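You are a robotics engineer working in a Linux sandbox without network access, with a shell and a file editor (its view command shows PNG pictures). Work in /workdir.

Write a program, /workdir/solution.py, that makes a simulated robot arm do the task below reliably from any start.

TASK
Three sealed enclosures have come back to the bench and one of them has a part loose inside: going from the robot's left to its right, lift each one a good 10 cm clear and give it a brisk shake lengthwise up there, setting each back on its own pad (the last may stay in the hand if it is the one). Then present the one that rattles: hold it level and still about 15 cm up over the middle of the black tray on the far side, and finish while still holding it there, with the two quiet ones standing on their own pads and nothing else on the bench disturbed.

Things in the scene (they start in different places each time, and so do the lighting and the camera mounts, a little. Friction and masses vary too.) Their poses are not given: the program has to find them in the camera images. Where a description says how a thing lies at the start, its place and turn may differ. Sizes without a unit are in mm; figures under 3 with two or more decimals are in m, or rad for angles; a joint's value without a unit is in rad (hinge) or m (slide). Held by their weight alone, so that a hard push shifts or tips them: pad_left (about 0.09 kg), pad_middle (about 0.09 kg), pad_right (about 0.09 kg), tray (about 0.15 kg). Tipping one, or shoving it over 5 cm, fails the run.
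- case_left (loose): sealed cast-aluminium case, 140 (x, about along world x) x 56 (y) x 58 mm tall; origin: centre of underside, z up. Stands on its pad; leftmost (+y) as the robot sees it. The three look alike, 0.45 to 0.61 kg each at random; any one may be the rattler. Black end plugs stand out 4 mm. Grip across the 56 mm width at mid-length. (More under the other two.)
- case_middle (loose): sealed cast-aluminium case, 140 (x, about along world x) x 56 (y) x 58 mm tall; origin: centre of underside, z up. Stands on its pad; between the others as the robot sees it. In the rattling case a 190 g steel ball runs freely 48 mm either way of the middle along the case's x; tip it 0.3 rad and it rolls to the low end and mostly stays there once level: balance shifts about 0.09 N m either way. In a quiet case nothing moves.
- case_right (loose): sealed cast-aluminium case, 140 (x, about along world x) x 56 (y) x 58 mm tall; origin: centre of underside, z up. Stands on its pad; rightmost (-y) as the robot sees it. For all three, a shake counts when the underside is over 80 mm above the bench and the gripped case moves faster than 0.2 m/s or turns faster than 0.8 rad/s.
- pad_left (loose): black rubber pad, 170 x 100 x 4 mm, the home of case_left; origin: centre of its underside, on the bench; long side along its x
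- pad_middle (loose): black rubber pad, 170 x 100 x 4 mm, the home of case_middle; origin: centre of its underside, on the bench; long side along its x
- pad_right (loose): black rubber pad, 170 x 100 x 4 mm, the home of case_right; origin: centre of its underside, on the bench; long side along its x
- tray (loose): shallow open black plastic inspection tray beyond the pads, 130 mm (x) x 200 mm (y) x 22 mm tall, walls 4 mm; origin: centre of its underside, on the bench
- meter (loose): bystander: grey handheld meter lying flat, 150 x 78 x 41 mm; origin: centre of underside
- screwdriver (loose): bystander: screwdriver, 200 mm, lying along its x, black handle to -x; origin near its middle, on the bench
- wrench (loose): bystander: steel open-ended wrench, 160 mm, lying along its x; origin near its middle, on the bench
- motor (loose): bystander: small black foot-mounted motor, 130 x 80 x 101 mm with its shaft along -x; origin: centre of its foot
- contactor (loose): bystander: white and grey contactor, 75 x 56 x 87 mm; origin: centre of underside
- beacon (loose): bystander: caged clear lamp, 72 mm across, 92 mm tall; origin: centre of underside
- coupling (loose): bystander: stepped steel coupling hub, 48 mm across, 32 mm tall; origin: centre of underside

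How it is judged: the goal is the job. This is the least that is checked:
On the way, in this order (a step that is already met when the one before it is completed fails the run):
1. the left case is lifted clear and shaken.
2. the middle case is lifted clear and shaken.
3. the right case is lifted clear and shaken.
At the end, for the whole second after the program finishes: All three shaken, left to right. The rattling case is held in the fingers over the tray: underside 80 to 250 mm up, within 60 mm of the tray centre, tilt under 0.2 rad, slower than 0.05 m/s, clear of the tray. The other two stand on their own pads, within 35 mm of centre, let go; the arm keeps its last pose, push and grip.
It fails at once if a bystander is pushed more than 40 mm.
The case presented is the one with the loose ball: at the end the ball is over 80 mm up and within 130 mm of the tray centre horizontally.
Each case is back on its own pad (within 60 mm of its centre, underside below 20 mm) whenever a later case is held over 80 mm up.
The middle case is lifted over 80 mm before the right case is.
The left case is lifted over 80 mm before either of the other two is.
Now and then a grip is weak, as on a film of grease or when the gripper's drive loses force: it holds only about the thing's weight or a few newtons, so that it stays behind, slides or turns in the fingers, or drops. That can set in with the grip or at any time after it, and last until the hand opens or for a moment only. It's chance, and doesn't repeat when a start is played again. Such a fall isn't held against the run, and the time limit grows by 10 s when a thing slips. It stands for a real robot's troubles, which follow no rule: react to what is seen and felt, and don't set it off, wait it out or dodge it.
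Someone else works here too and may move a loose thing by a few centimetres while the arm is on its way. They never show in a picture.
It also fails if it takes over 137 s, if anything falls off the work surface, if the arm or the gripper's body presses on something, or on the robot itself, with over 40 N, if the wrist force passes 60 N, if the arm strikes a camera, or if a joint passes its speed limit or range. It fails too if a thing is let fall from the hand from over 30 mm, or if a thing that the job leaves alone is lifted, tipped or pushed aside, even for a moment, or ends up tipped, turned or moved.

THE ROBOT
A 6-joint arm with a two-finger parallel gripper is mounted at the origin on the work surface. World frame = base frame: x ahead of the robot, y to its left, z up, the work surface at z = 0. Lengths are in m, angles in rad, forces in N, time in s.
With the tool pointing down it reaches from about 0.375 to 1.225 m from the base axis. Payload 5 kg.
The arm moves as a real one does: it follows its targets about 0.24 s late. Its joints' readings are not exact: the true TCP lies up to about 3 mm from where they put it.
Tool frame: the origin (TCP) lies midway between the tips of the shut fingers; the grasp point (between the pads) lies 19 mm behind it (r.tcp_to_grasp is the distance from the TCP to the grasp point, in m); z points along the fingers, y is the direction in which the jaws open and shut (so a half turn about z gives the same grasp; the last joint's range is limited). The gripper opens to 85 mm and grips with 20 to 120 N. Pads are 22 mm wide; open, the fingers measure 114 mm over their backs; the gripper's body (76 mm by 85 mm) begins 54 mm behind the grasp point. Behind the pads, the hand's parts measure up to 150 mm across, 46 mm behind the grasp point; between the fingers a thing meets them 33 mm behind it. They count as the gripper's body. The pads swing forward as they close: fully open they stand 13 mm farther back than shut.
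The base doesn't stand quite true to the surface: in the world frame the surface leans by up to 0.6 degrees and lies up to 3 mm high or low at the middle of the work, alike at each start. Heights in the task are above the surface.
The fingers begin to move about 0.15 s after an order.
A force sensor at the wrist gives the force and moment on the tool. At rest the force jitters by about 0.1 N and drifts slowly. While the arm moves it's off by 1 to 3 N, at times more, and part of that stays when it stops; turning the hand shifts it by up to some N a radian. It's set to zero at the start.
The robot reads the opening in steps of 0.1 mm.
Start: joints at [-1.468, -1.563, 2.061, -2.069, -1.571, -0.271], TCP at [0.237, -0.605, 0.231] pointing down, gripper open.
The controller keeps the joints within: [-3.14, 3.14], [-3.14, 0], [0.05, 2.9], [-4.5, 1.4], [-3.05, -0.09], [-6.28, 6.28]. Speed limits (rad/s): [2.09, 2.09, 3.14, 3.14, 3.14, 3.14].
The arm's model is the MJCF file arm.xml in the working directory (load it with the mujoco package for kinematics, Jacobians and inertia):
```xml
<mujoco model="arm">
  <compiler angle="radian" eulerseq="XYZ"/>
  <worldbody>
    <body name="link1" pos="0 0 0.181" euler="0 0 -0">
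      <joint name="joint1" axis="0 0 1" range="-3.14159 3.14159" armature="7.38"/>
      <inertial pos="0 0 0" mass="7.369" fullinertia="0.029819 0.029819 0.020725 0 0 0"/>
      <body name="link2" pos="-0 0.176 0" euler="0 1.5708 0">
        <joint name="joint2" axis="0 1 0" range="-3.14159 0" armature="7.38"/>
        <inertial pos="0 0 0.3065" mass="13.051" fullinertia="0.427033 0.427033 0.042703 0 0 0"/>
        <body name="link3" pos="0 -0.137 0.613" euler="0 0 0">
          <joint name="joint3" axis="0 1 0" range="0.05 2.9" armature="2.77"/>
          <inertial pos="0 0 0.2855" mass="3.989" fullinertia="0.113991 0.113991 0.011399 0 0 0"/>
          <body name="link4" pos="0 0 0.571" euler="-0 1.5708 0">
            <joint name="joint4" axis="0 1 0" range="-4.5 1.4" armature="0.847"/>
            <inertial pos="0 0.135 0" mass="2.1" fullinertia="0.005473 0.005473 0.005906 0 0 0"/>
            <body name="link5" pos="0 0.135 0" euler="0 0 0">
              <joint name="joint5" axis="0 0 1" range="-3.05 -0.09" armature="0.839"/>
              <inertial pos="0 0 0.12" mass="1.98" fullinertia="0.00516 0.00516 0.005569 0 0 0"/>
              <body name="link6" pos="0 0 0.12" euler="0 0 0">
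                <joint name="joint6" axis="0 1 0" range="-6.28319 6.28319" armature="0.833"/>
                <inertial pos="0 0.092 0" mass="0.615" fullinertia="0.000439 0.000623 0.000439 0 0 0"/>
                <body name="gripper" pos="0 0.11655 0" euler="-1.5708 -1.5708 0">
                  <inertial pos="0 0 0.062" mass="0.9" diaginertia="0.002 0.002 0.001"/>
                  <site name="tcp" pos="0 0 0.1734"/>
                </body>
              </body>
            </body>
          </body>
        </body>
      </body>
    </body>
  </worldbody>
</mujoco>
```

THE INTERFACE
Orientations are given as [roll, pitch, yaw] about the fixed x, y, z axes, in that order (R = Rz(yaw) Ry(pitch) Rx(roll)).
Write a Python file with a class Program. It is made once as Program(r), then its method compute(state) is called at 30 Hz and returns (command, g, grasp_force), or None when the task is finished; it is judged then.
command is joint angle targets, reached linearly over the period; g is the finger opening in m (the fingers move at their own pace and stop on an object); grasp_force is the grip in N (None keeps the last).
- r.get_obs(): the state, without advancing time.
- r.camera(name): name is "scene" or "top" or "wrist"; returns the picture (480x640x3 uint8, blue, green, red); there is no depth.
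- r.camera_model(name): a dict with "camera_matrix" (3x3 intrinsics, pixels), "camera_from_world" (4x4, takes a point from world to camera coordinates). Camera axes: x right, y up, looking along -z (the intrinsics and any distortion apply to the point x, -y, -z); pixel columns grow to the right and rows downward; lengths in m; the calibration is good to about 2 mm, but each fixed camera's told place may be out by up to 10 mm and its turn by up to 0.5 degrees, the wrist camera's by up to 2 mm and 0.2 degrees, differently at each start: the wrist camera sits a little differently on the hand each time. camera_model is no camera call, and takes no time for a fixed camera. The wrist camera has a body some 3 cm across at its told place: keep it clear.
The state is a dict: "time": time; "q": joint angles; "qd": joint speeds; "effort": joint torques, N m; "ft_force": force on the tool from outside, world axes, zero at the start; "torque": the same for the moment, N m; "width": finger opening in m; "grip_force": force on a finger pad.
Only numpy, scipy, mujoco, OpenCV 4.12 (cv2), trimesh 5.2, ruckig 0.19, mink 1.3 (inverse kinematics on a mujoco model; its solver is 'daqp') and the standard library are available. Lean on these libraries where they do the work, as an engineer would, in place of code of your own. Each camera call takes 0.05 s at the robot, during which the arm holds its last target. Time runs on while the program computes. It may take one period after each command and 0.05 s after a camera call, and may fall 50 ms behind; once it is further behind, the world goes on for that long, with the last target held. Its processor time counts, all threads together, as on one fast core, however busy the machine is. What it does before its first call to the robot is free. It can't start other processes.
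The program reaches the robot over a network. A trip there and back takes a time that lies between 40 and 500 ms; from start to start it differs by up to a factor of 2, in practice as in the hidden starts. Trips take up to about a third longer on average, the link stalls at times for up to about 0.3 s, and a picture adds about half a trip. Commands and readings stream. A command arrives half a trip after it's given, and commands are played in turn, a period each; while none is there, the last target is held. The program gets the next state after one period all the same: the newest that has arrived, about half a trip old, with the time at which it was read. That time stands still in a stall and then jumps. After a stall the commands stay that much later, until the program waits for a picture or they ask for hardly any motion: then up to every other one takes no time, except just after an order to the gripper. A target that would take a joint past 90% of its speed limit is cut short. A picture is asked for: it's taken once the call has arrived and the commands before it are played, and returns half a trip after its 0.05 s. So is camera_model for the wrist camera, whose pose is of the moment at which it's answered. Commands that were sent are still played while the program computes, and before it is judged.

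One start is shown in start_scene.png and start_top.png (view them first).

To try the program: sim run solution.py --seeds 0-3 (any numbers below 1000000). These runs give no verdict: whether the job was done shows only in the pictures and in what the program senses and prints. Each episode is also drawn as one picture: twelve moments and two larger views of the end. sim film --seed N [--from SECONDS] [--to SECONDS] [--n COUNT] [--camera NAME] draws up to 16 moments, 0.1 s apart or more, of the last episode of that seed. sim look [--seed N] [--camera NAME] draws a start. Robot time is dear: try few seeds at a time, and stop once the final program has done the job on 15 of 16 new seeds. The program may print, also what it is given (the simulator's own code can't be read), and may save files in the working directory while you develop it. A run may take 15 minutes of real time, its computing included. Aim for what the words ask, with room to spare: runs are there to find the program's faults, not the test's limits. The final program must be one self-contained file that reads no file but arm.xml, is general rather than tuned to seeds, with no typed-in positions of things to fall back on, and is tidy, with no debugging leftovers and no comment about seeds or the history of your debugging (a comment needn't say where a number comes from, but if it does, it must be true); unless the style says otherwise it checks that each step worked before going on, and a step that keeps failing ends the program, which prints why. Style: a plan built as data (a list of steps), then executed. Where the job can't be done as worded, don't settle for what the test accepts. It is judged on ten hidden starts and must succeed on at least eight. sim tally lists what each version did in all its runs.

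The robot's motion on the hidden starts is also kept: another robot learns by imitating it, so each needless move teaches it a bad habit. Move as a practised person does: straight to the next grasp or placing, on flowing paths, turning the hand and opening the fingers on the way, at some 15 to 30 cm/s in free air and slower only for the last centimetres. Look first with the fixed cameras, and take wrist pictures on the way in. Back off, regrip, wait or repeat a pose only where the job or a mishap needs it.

View /workdir/start_scene.png

View /workdir/start_top.png

```bash
cd /workdir; ls -la; cat arm.xml | head -5; sim --help; nproc; python -V
```

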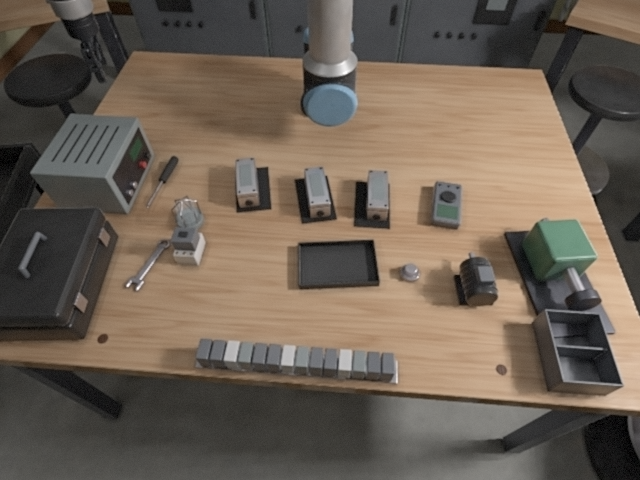

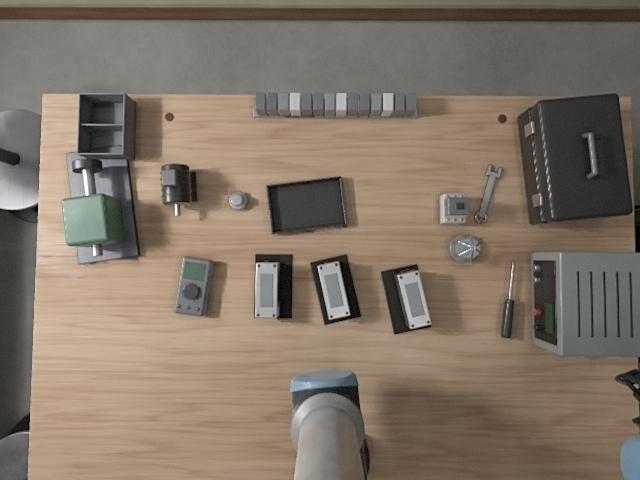

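```text
total 780
drwxr-xr-x  3 agent agent   4096 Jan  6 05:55 .
drwxr-xr-x 23 root  root    4096 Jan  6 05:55 ..
-rw-r--r--  1 agent agent   1916 Jan  1  1970 arm.xml
drwxr-xr-x  2 agent agent   4096 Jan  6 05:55 pics
-rw-r--r--  1 agent agent 403687 Jan  1  1970 start_scene.png
-rw-r--r--  1 agent agent 375382 Jan  1  1970 start_top.png
<mujoco model="arm">
  <compiler angle="radian" eulerseq="XYZ"/>
  <worldbody>
    <body name="link1" pos="0 0 0.181" euler="0 0 -0">
      <joint name="joint1" axis="0 0 1" range="-3.14159 3.14159" armature="7.38"/>
usage: sim [-h] {run,look,film,tally} ...

positional arguments:
  {run,look,film,tally}

options:
  -h, --help            show this help message and exit
4
Python 3.13.15
```

```bash
cd /workdir; for c in run look film tally; do sim $c --help; done; ls pics; for s in 1 2 3; do sim look --seed $s --camera top; done; sim look --seed 1 --camera wrist
```

```text
usage: sim run [-h] [--seeds SEEDS] [--film] program

positional arguments:
  program

options:
  -h, --help     show this help message and exit
  --seeds SEEDS
  --film
usage: sim look [-h] [--seed SEED] [--camera CAMERA]

options:
  -h, --help       show this help message and exit
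  --seed SEED
  --camera CAMERA
usage: sim film [-h] [--seed SEED] [--from START] [--to STOP] [--n N]
                [--camera CAMERA]

options:
  -h, --help       show this help message and exit
  --seed SEED
  --from START
  --to STOP
  --n N
  --camera CAMERA
usage: sim tally [-h] [program]

positional arguments:
  program

options:
  -h, --help  show this help message and exit
picture: /workdir/pics/look_1.png
picture: /workdir/pics/look_2.png
picture: /workdir/pics/look_3.png
picture: /workdir/pics/look_4.png
```

View /workdir/pics/look_1.png

View /workdir/pics/look_2.png

View /workdir/pics/look_3.png

View /workdir/pics/look_4.png

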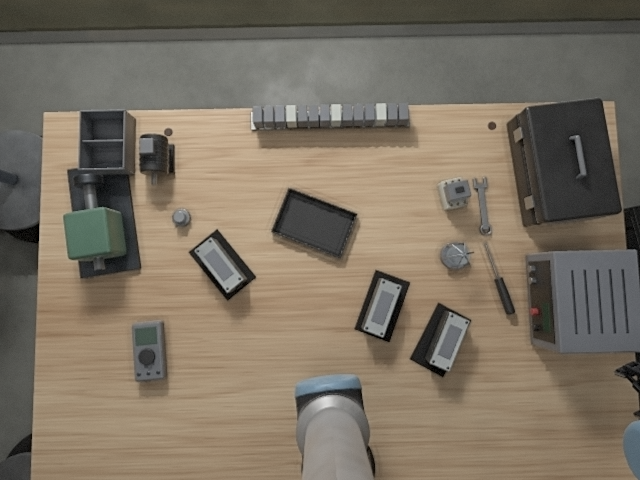

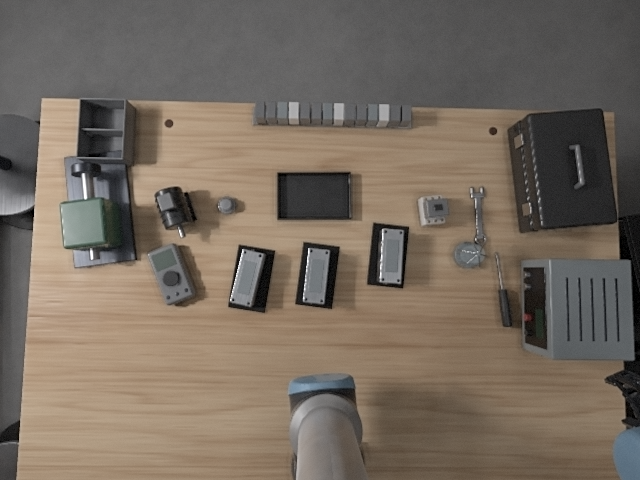

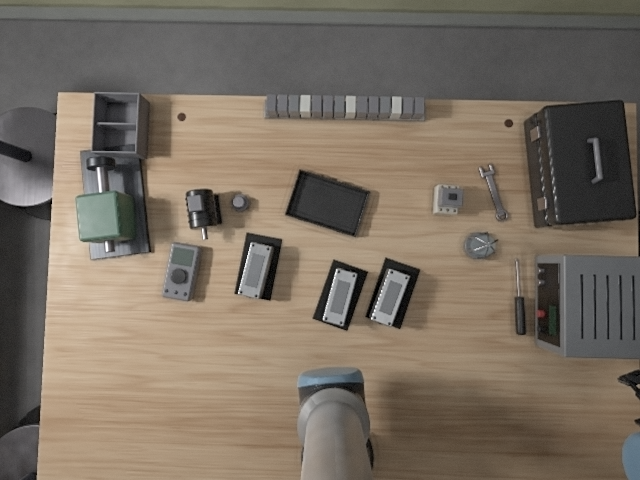

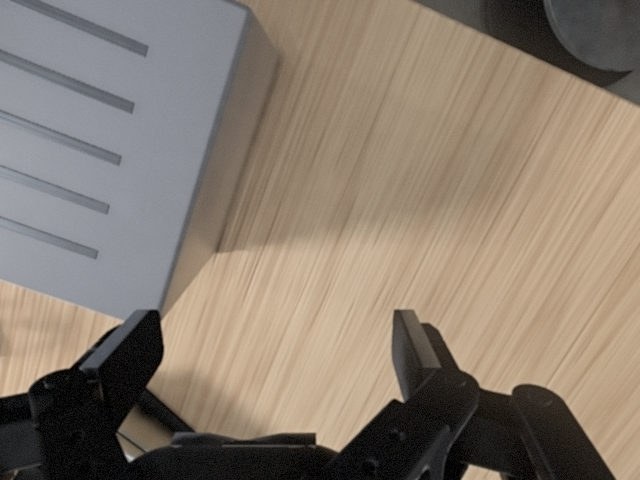

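```bash
cd /workdir; mkdir -p data; cat > probe.py <<'E'
import numpy as np, pickle, time, os, glob
class Program:
    def __init__(s, r):
        s.r=r; d={}
        d['obs']=r.get_obs()
        for c in ('top','scene','wrist'):
            d[c]=r.camera(c); d[c+'_m']=r.camera_model(c)
            print(c, r.get_obs()['time'])
        n=len(glob.glob('/workdir/data/p*.pkl'))
        pickle.dump(d,open('/workdir/data/p%d.pkl'%time.time_ns(),'wb'))
        np.set_printoptions(precision=4,suppress=True)
        print(d['obs'], r.tcp_to_grasp)
        for c in ('top','scene','wrist'): print(c,d[c+'_m'])
    def compute(s, st): return None
E
sim run probe.py --seeds 0-1; ls data
```

```text
seed 0: ran (2.98 s)
  peaks (forces smoothed over 0.04 s; joint_speed as a share of its limit): {'wrist_N': 0.05, 'joint_speed': 0.0}
  printed:
    top 0.3083
    scene 0.8
    wrist 1.5583
    {'time': 0.0, 'q': array([-1.468 , -1.5633,  2.0612, -2.0688, -1.5708, -0.271 ]), 'qd': array([ 0.0006, -0.0002, -0.0004, -0.0009,  0.0008, -0.0002]), 'effort': array([ -0.0968, -42.0173, -41.4352,  -4.1919,  -0.022 ,   0.0266]), 'ft_force': array([0., 0., 0.]), 'torque': array([-0.    , -0.0006,  0.0004]), 'grip_force': 0.0, 'width': 0.08541} 0.0187
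    top {'camera_matrix': array([[442.1317,   0.    , 321.7624],
           [  0.    , 442.1317, 236.8307],
           [  0.    ,   0.    ,   1.    ]]), 'camera_from_world': array([[-0.0102, -0.9999,  0.0014,  0.0301],
           [ 0.9968, -0.0101,  0.0787, -0.5981],
           [-0.0787,  0.0022,  0.9969, -1.1352],
           [ 0.    ,  0.    ,  0.    ,  1.    ]])}
    scene {'camera_matrix': array([[414.1627,   0.    , 323.9319],
           [  0.    , 414.1627, 240.0759],
           [  0.    ,   0.    ,   1.    ]]), 'camera_from_world': array([[-0.0944,  0.9955,  0.0086,  0.0142],
           [-0.8114, -0.0819,  0.5787,  0.4514],
           [ 0.5769,  0.0476,  0.8155, -1.4454],
           [ 0.    ,  0.    ,  0.    ,  1.    ]])}
    wrist {'camera_matrix': array([[392.4244,   0.    , 322.0506],
           [  0.    , 392.4244, 236.8838],
           [  0.    ,   0.    ,   1.    ]]), 'camera_from_world': array([[-0.9308, -0.3654,  0.0004, -0.0165],
           [ 0.349 , -0.8892, -0.2959, -0.5828],
           [ 0.1085, -0.2753,  0.9552, -0.5723],
           [ 0.    ,  0.    ,  0.    ,  1.    ]])}
seed 1: ran (3.64 s)
  peaks (forces smoothed over 0.04 s; joint_speed as a share of its limit): {'wrist_N': 0.05, 'joint_speed': 0.0}
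  printed:
    top 0.4417
    scene 1.0583
    wrist 2.15
    {'time': 0.0, 'q': array([-1.468 , -1.5633,  2.0612, -2.0688, -1.5708, -0.271 ]), 'qd': array([-0.    ,  0.0003, -0.0002, -0.0006,  0.0025,  0.0006]), 'effort': array([ -0.0824, -42.1046, -41.4022,  -4.182 ,   0.0516,   0.062 ]), 'ft_force': array([0., 0., 0.]), 'torque': array([0.0073, 0.0049, 0.0028]), 'grip_force': 0.0, 'width': 0.08541} 0.0187
    top {'camera_matrix': array([[442.1317,   0.    , 321.7624],
           [  0.    , 442.1317, 236.8307],
           [  0.    ,   0.    ,   1.    ]]), 'camera_from_world': array([[-0.02  , -0.9998, -0.0055,  0.0549],
           [ 0.9958, -0.0204,  0.0887, -0.588 ],
           [-0.0888, -0.0037,  0.996 , -1.1486],
           [ 0.    ,  0.    ,  0.    ,  1.    ]])}
    scene {'camera_matrix': array([[414.1627,   0.    , 323.9319],
           [  0.    , 414.1627, 240.0759],
           [  0.    ,   0.    ,   1.    ]]), 'camera_from_world': array([[-0.0484,  0.9988,  0.0085, -0.0204],
           [-0.806 , -0.044 ,  0.5903,  0.4586],
           [ 0.59  ,  0.0217,  0.8071, -1.4194],
           [ 0.    ,  0.    ,  0.    ,  1.    ]])}
    wrist {'camera_matrix': array([[392.4244,   0.    , 322.0506],
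           [  0.    , 392.4244, 236.8838],
           [  0.    ,   0.    ,   1.    ]]), 'camera_from_world': array([[-0.9308, -0.3654,  0.0004, -0.0165],
           [ 0.349 , -0.8892, -0.2959, -0.5828],
           [ 0.1085, -0.2753,  0.9552, -0.5723],
           [ 0.    ,  0.    ,  0.    ,  1.    ]])}
2 run
p1799215009152276392.pkl
p1799215009491296540.pkl
```

```bash
cd /workdir; cat > k.py <<'E'
import numpy as np, mujoco, pickle, glob, cv2
np.set_printoptions(precision=4,suppress=True)
m=mujoco.MjModel.from_xml_path('arm.xml'); d=mujoco.MjData(m)
for i,f in enumerate(sorted(glob.glob('data/p*.pkl'))):
    D=pickle.load(open(f,'rb'))
    d.qpos[:]=D['obs']['q']; mujoco.mj_forward(m,d)
    T=np.eye(4);T[:3,:3]=d.site_xmat[0].reshape(3,3);T[:3,3]=d.site_xpos[0]
    print(T); print(np.linalg.inv(T)@np.linalg.inv(D['wrist_m']['camera_from_world']))
    for c in('top','scene'): print(np.linalg.inv(D[c+'_m']['camera_from_world'])[:3,3])
    cv2.imwrite(f'pics/z{i}.png',np.vstack([cv2.resize(D['top'][160:380,170:490],None,fx=3.5,fy=3.5,interpolation=cv2.INTER_CUBIC),cv2.resize(D['scene'][130:310,170:490],None,fx=3.5,fy=3.5,interpolation=cv2.INTER_CUBIC)]))
E
python k.py; for s in 4 5 6 7 8 9 10 11 12 13 14 15; do sim look --seed $s --camera top; done; python -c "
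import cv2,numpy as np
I=[cv2.imread(f'pics/look_{i}.png')[80:420,60:580] for i in range(5,17)]
cv2.imwrite('pics/m.png',np.vstack([np.hstack(I[i:i+3]) for i in range(0,12,3)]))"
```

View /workdir/pics/z0.png

View /workdir/pics/m.png

```text
[[ 0.3652 -0.9309  0.      0.2373]
 [-0.9309 -0.3652 -0.0001 -0.6051]
 [ 0.0001  0.     -1.      0.2313]
 [ 0.      0.      0.      1.    ]]
[[ 0.0003  0.9552  0.296   0.076 ]
 [ 1.     -0.0002 -0.0004  0.0161]
 [-0.0004  0.296  -0.9552 -0.1429]
 [ 0.      0.      0.      1.    ]]
[0.4847 0.0387 1.1965]
[1.2061 0.0714 0.8751]
[[ 0.3652 -0.9309  0.      0.2373]
 [-0.9309 -0.3652 -0.0001 -0.6051]
 [ 0.0001  0.     -1.      0.2313]
 [ 0.      0.      0.      1.    ]]
[[ 0.0003  0.9552  0.296   0.076 ]
 [ 1.     -0.0002 -0.0004  0.0161]
 [-0.0004  0.296  -0.9552 -0.1429]
 [ 0.      0.      0.      1.    ]]
[0.5072 0.0266 1.1787]
[1.2014 0.0917 0.9173]
picture: /workdir/pics/look_5.png
picture: /workdir/pics/look_6.png
picture: /workdir/pics/look_7.png
picture: /workdir/pics/look_8.png
picture: /workdir/pics/look_9.png
picture: /workdir/pics/look_10.png
picture: /workdir/pics/look_11.png
picture: /workdir/pics/look_12.png
picture: /workdir/pics/look_13.png
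picture: /workdir/pics/look_14.png
picture: /workdir/pics/look_15.png
picture: /workdir/pics/look_16.png
```

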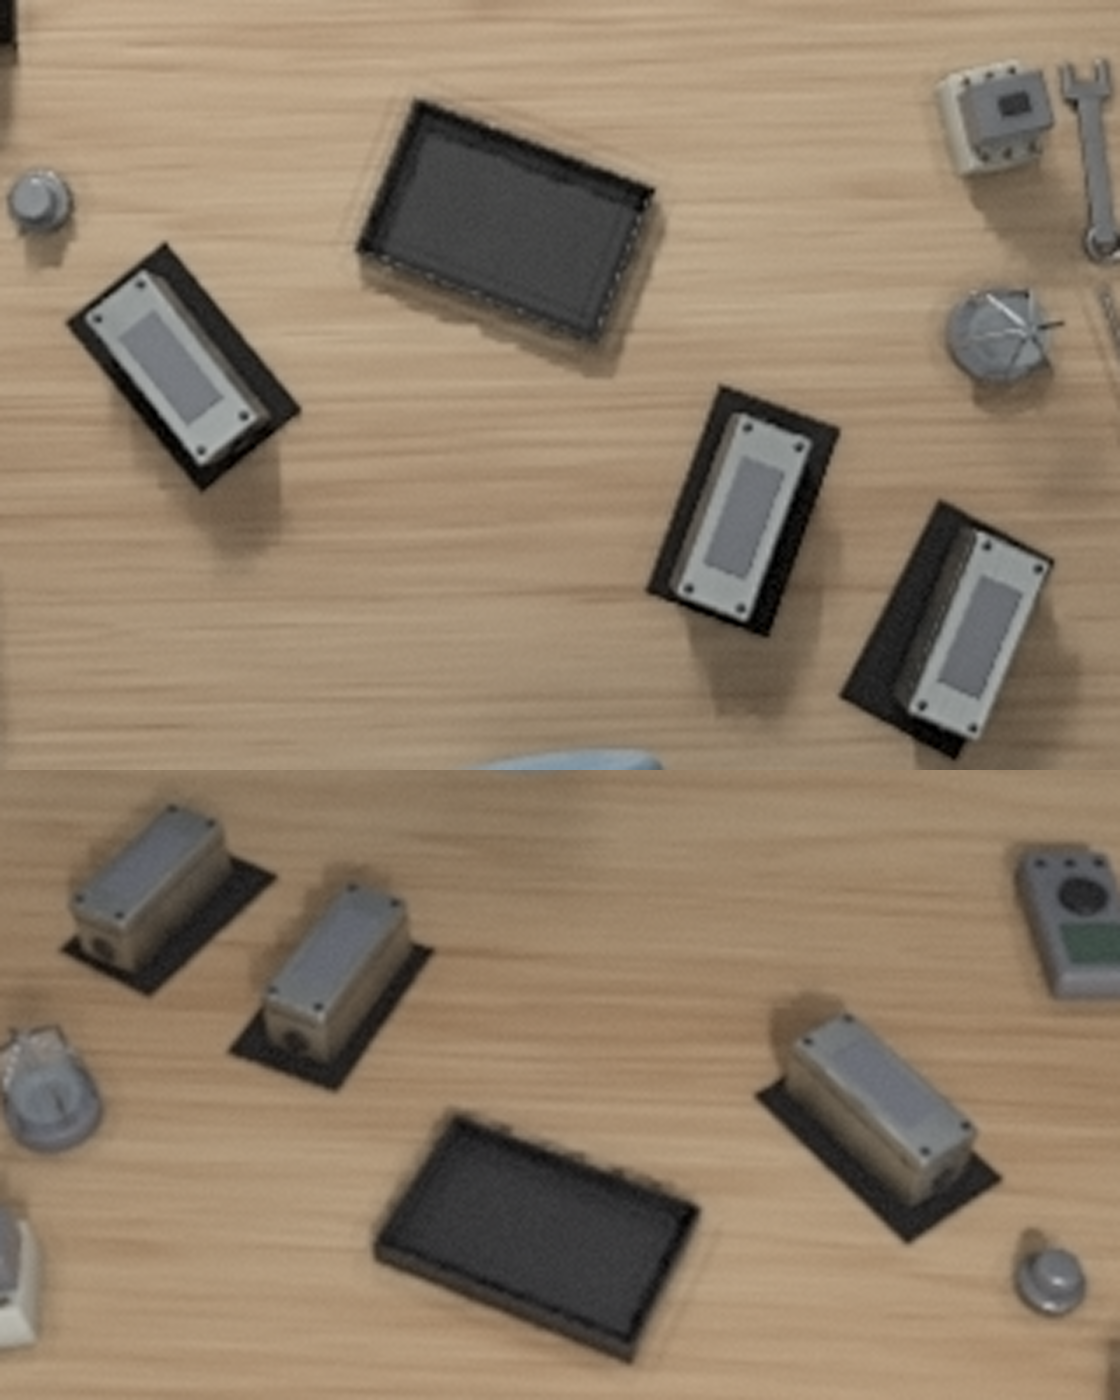

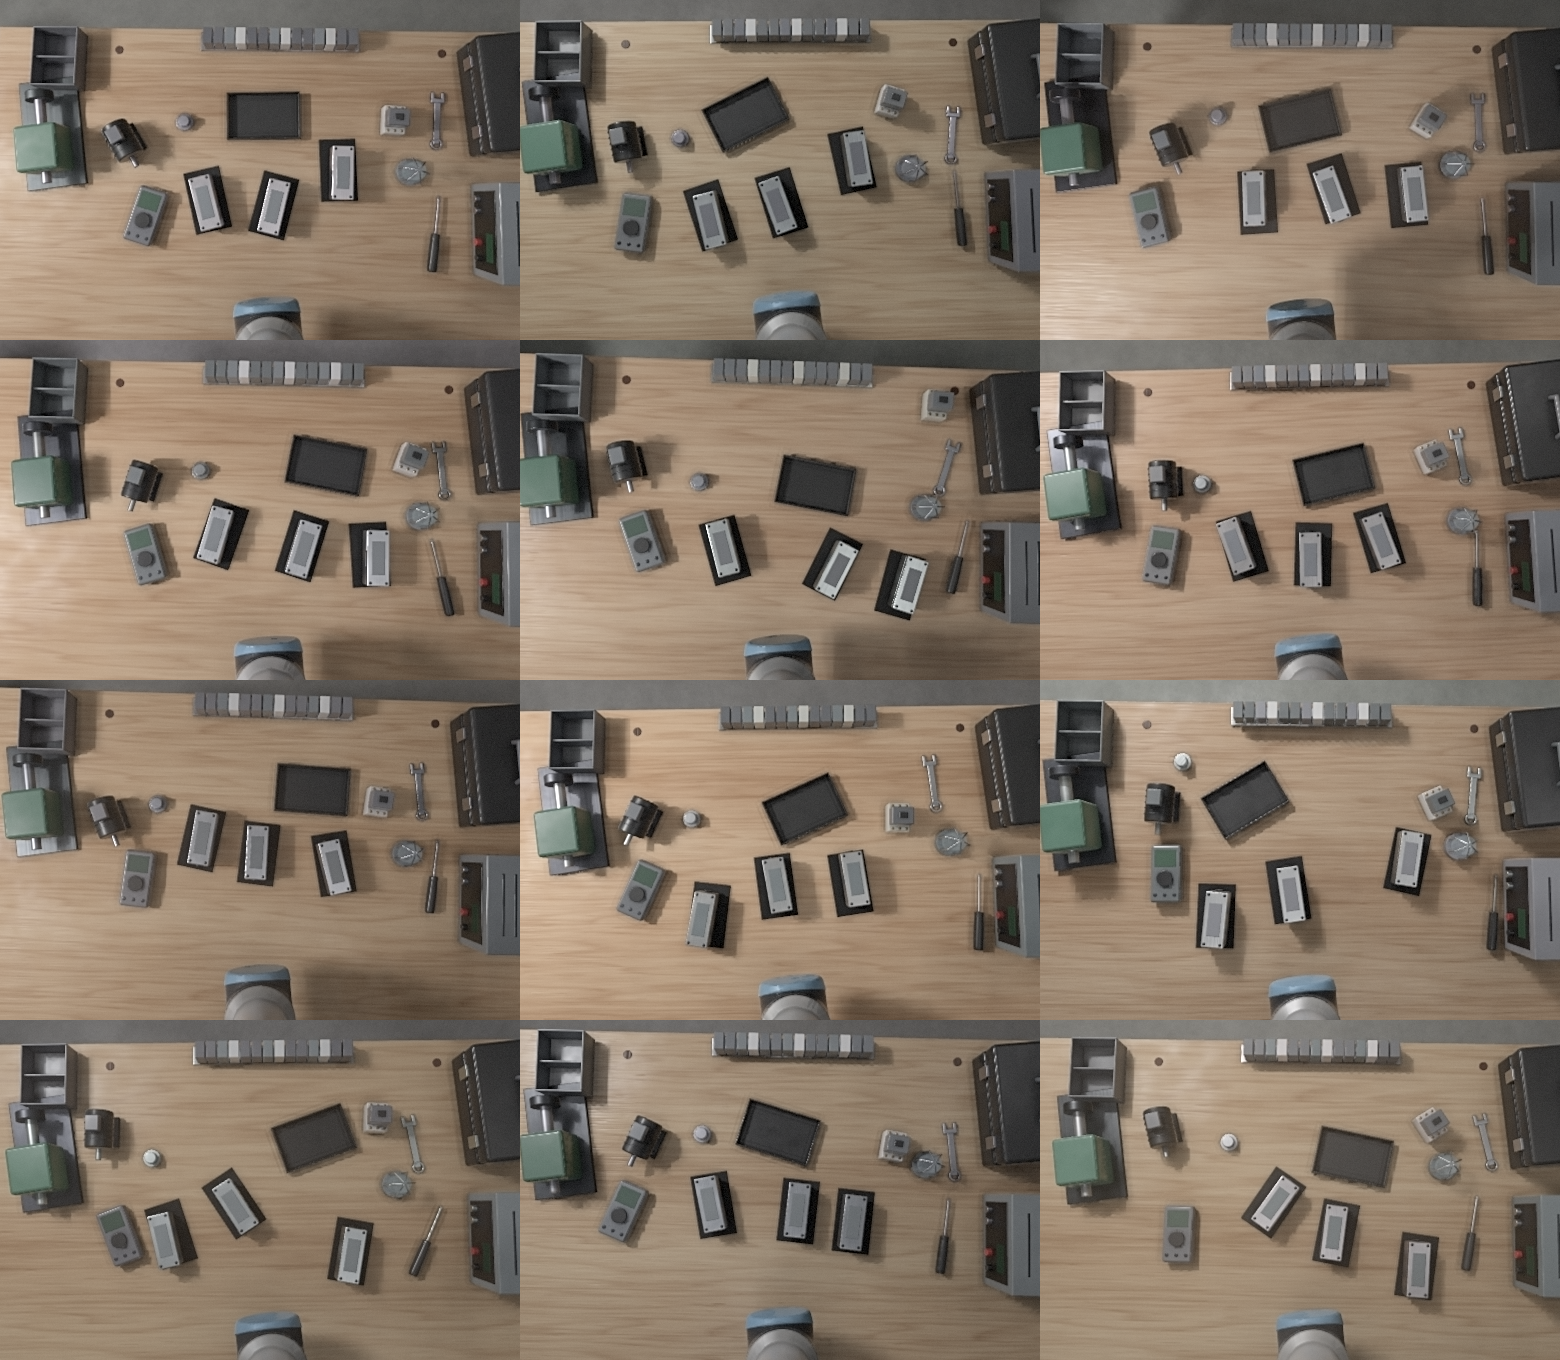

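```bash
cd /workdir; cat > v0.py <<'E'
import numpy as np, cv2, pickle, glob
fs=sorted(glob.glob('data/p*.pkl'))
I=[cv2.imread(f'pics/look_{i}.png') for i in (1,2,7,10,11,13,14,16)]+[pickle.load(open(fs[1],'rb'))['scene']]
out=[]
for im in I:
    f=cv2.GaussianBlur(im.astype(np.float32),(0,0),0.7)
    roi=f[130:400,100:540].reshape(-1,3)
    w=np.median(roi,0); print(w, w[0]/w[2])
    grey=(f[...,0]-f[...,2]*w[0]/w[2])/(w[2]-w[0])
    dark=f[...,2]/w[2]
    out.append(np.hstack([np.clip(grey*200,0,255)[140:400,100:540],np.clip(dark*200,0,255)[140:400,100:540]]))
out.append(out[0]*0)
cv2.imwrite('pics/m.png',np.vstack([np.hstack(out[i:i+2]) for i in range(0,10,2)]))
E
python v0.py
```

View /workdir/pics/m.png

```text
[113.12132 137.06721 156.92735] 0.72085154
[102.53815 122.35297 141.78482] 0.7231955
[107.0997  124.4454  142.36923] 0.7522672
[111.96889 131.51225 154.06627] 0.72675794
[103.1804   122.551926 142.5411  ] 0.72386414
[108.836975 128.75348  148.30557 ] 0.7338698
[103.464676 123.539    141.53839 ] 0.7310008
[113.60957 134.60434 153.80011] 0.7386833
[102.49122 120.86758 143.92487] 0.7121161
[ WARN:0@0.197] global loadsave.cpp:1063 imwrite_ Unsupported depth image for selected encoder is fallbacked to CV_8U.
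```

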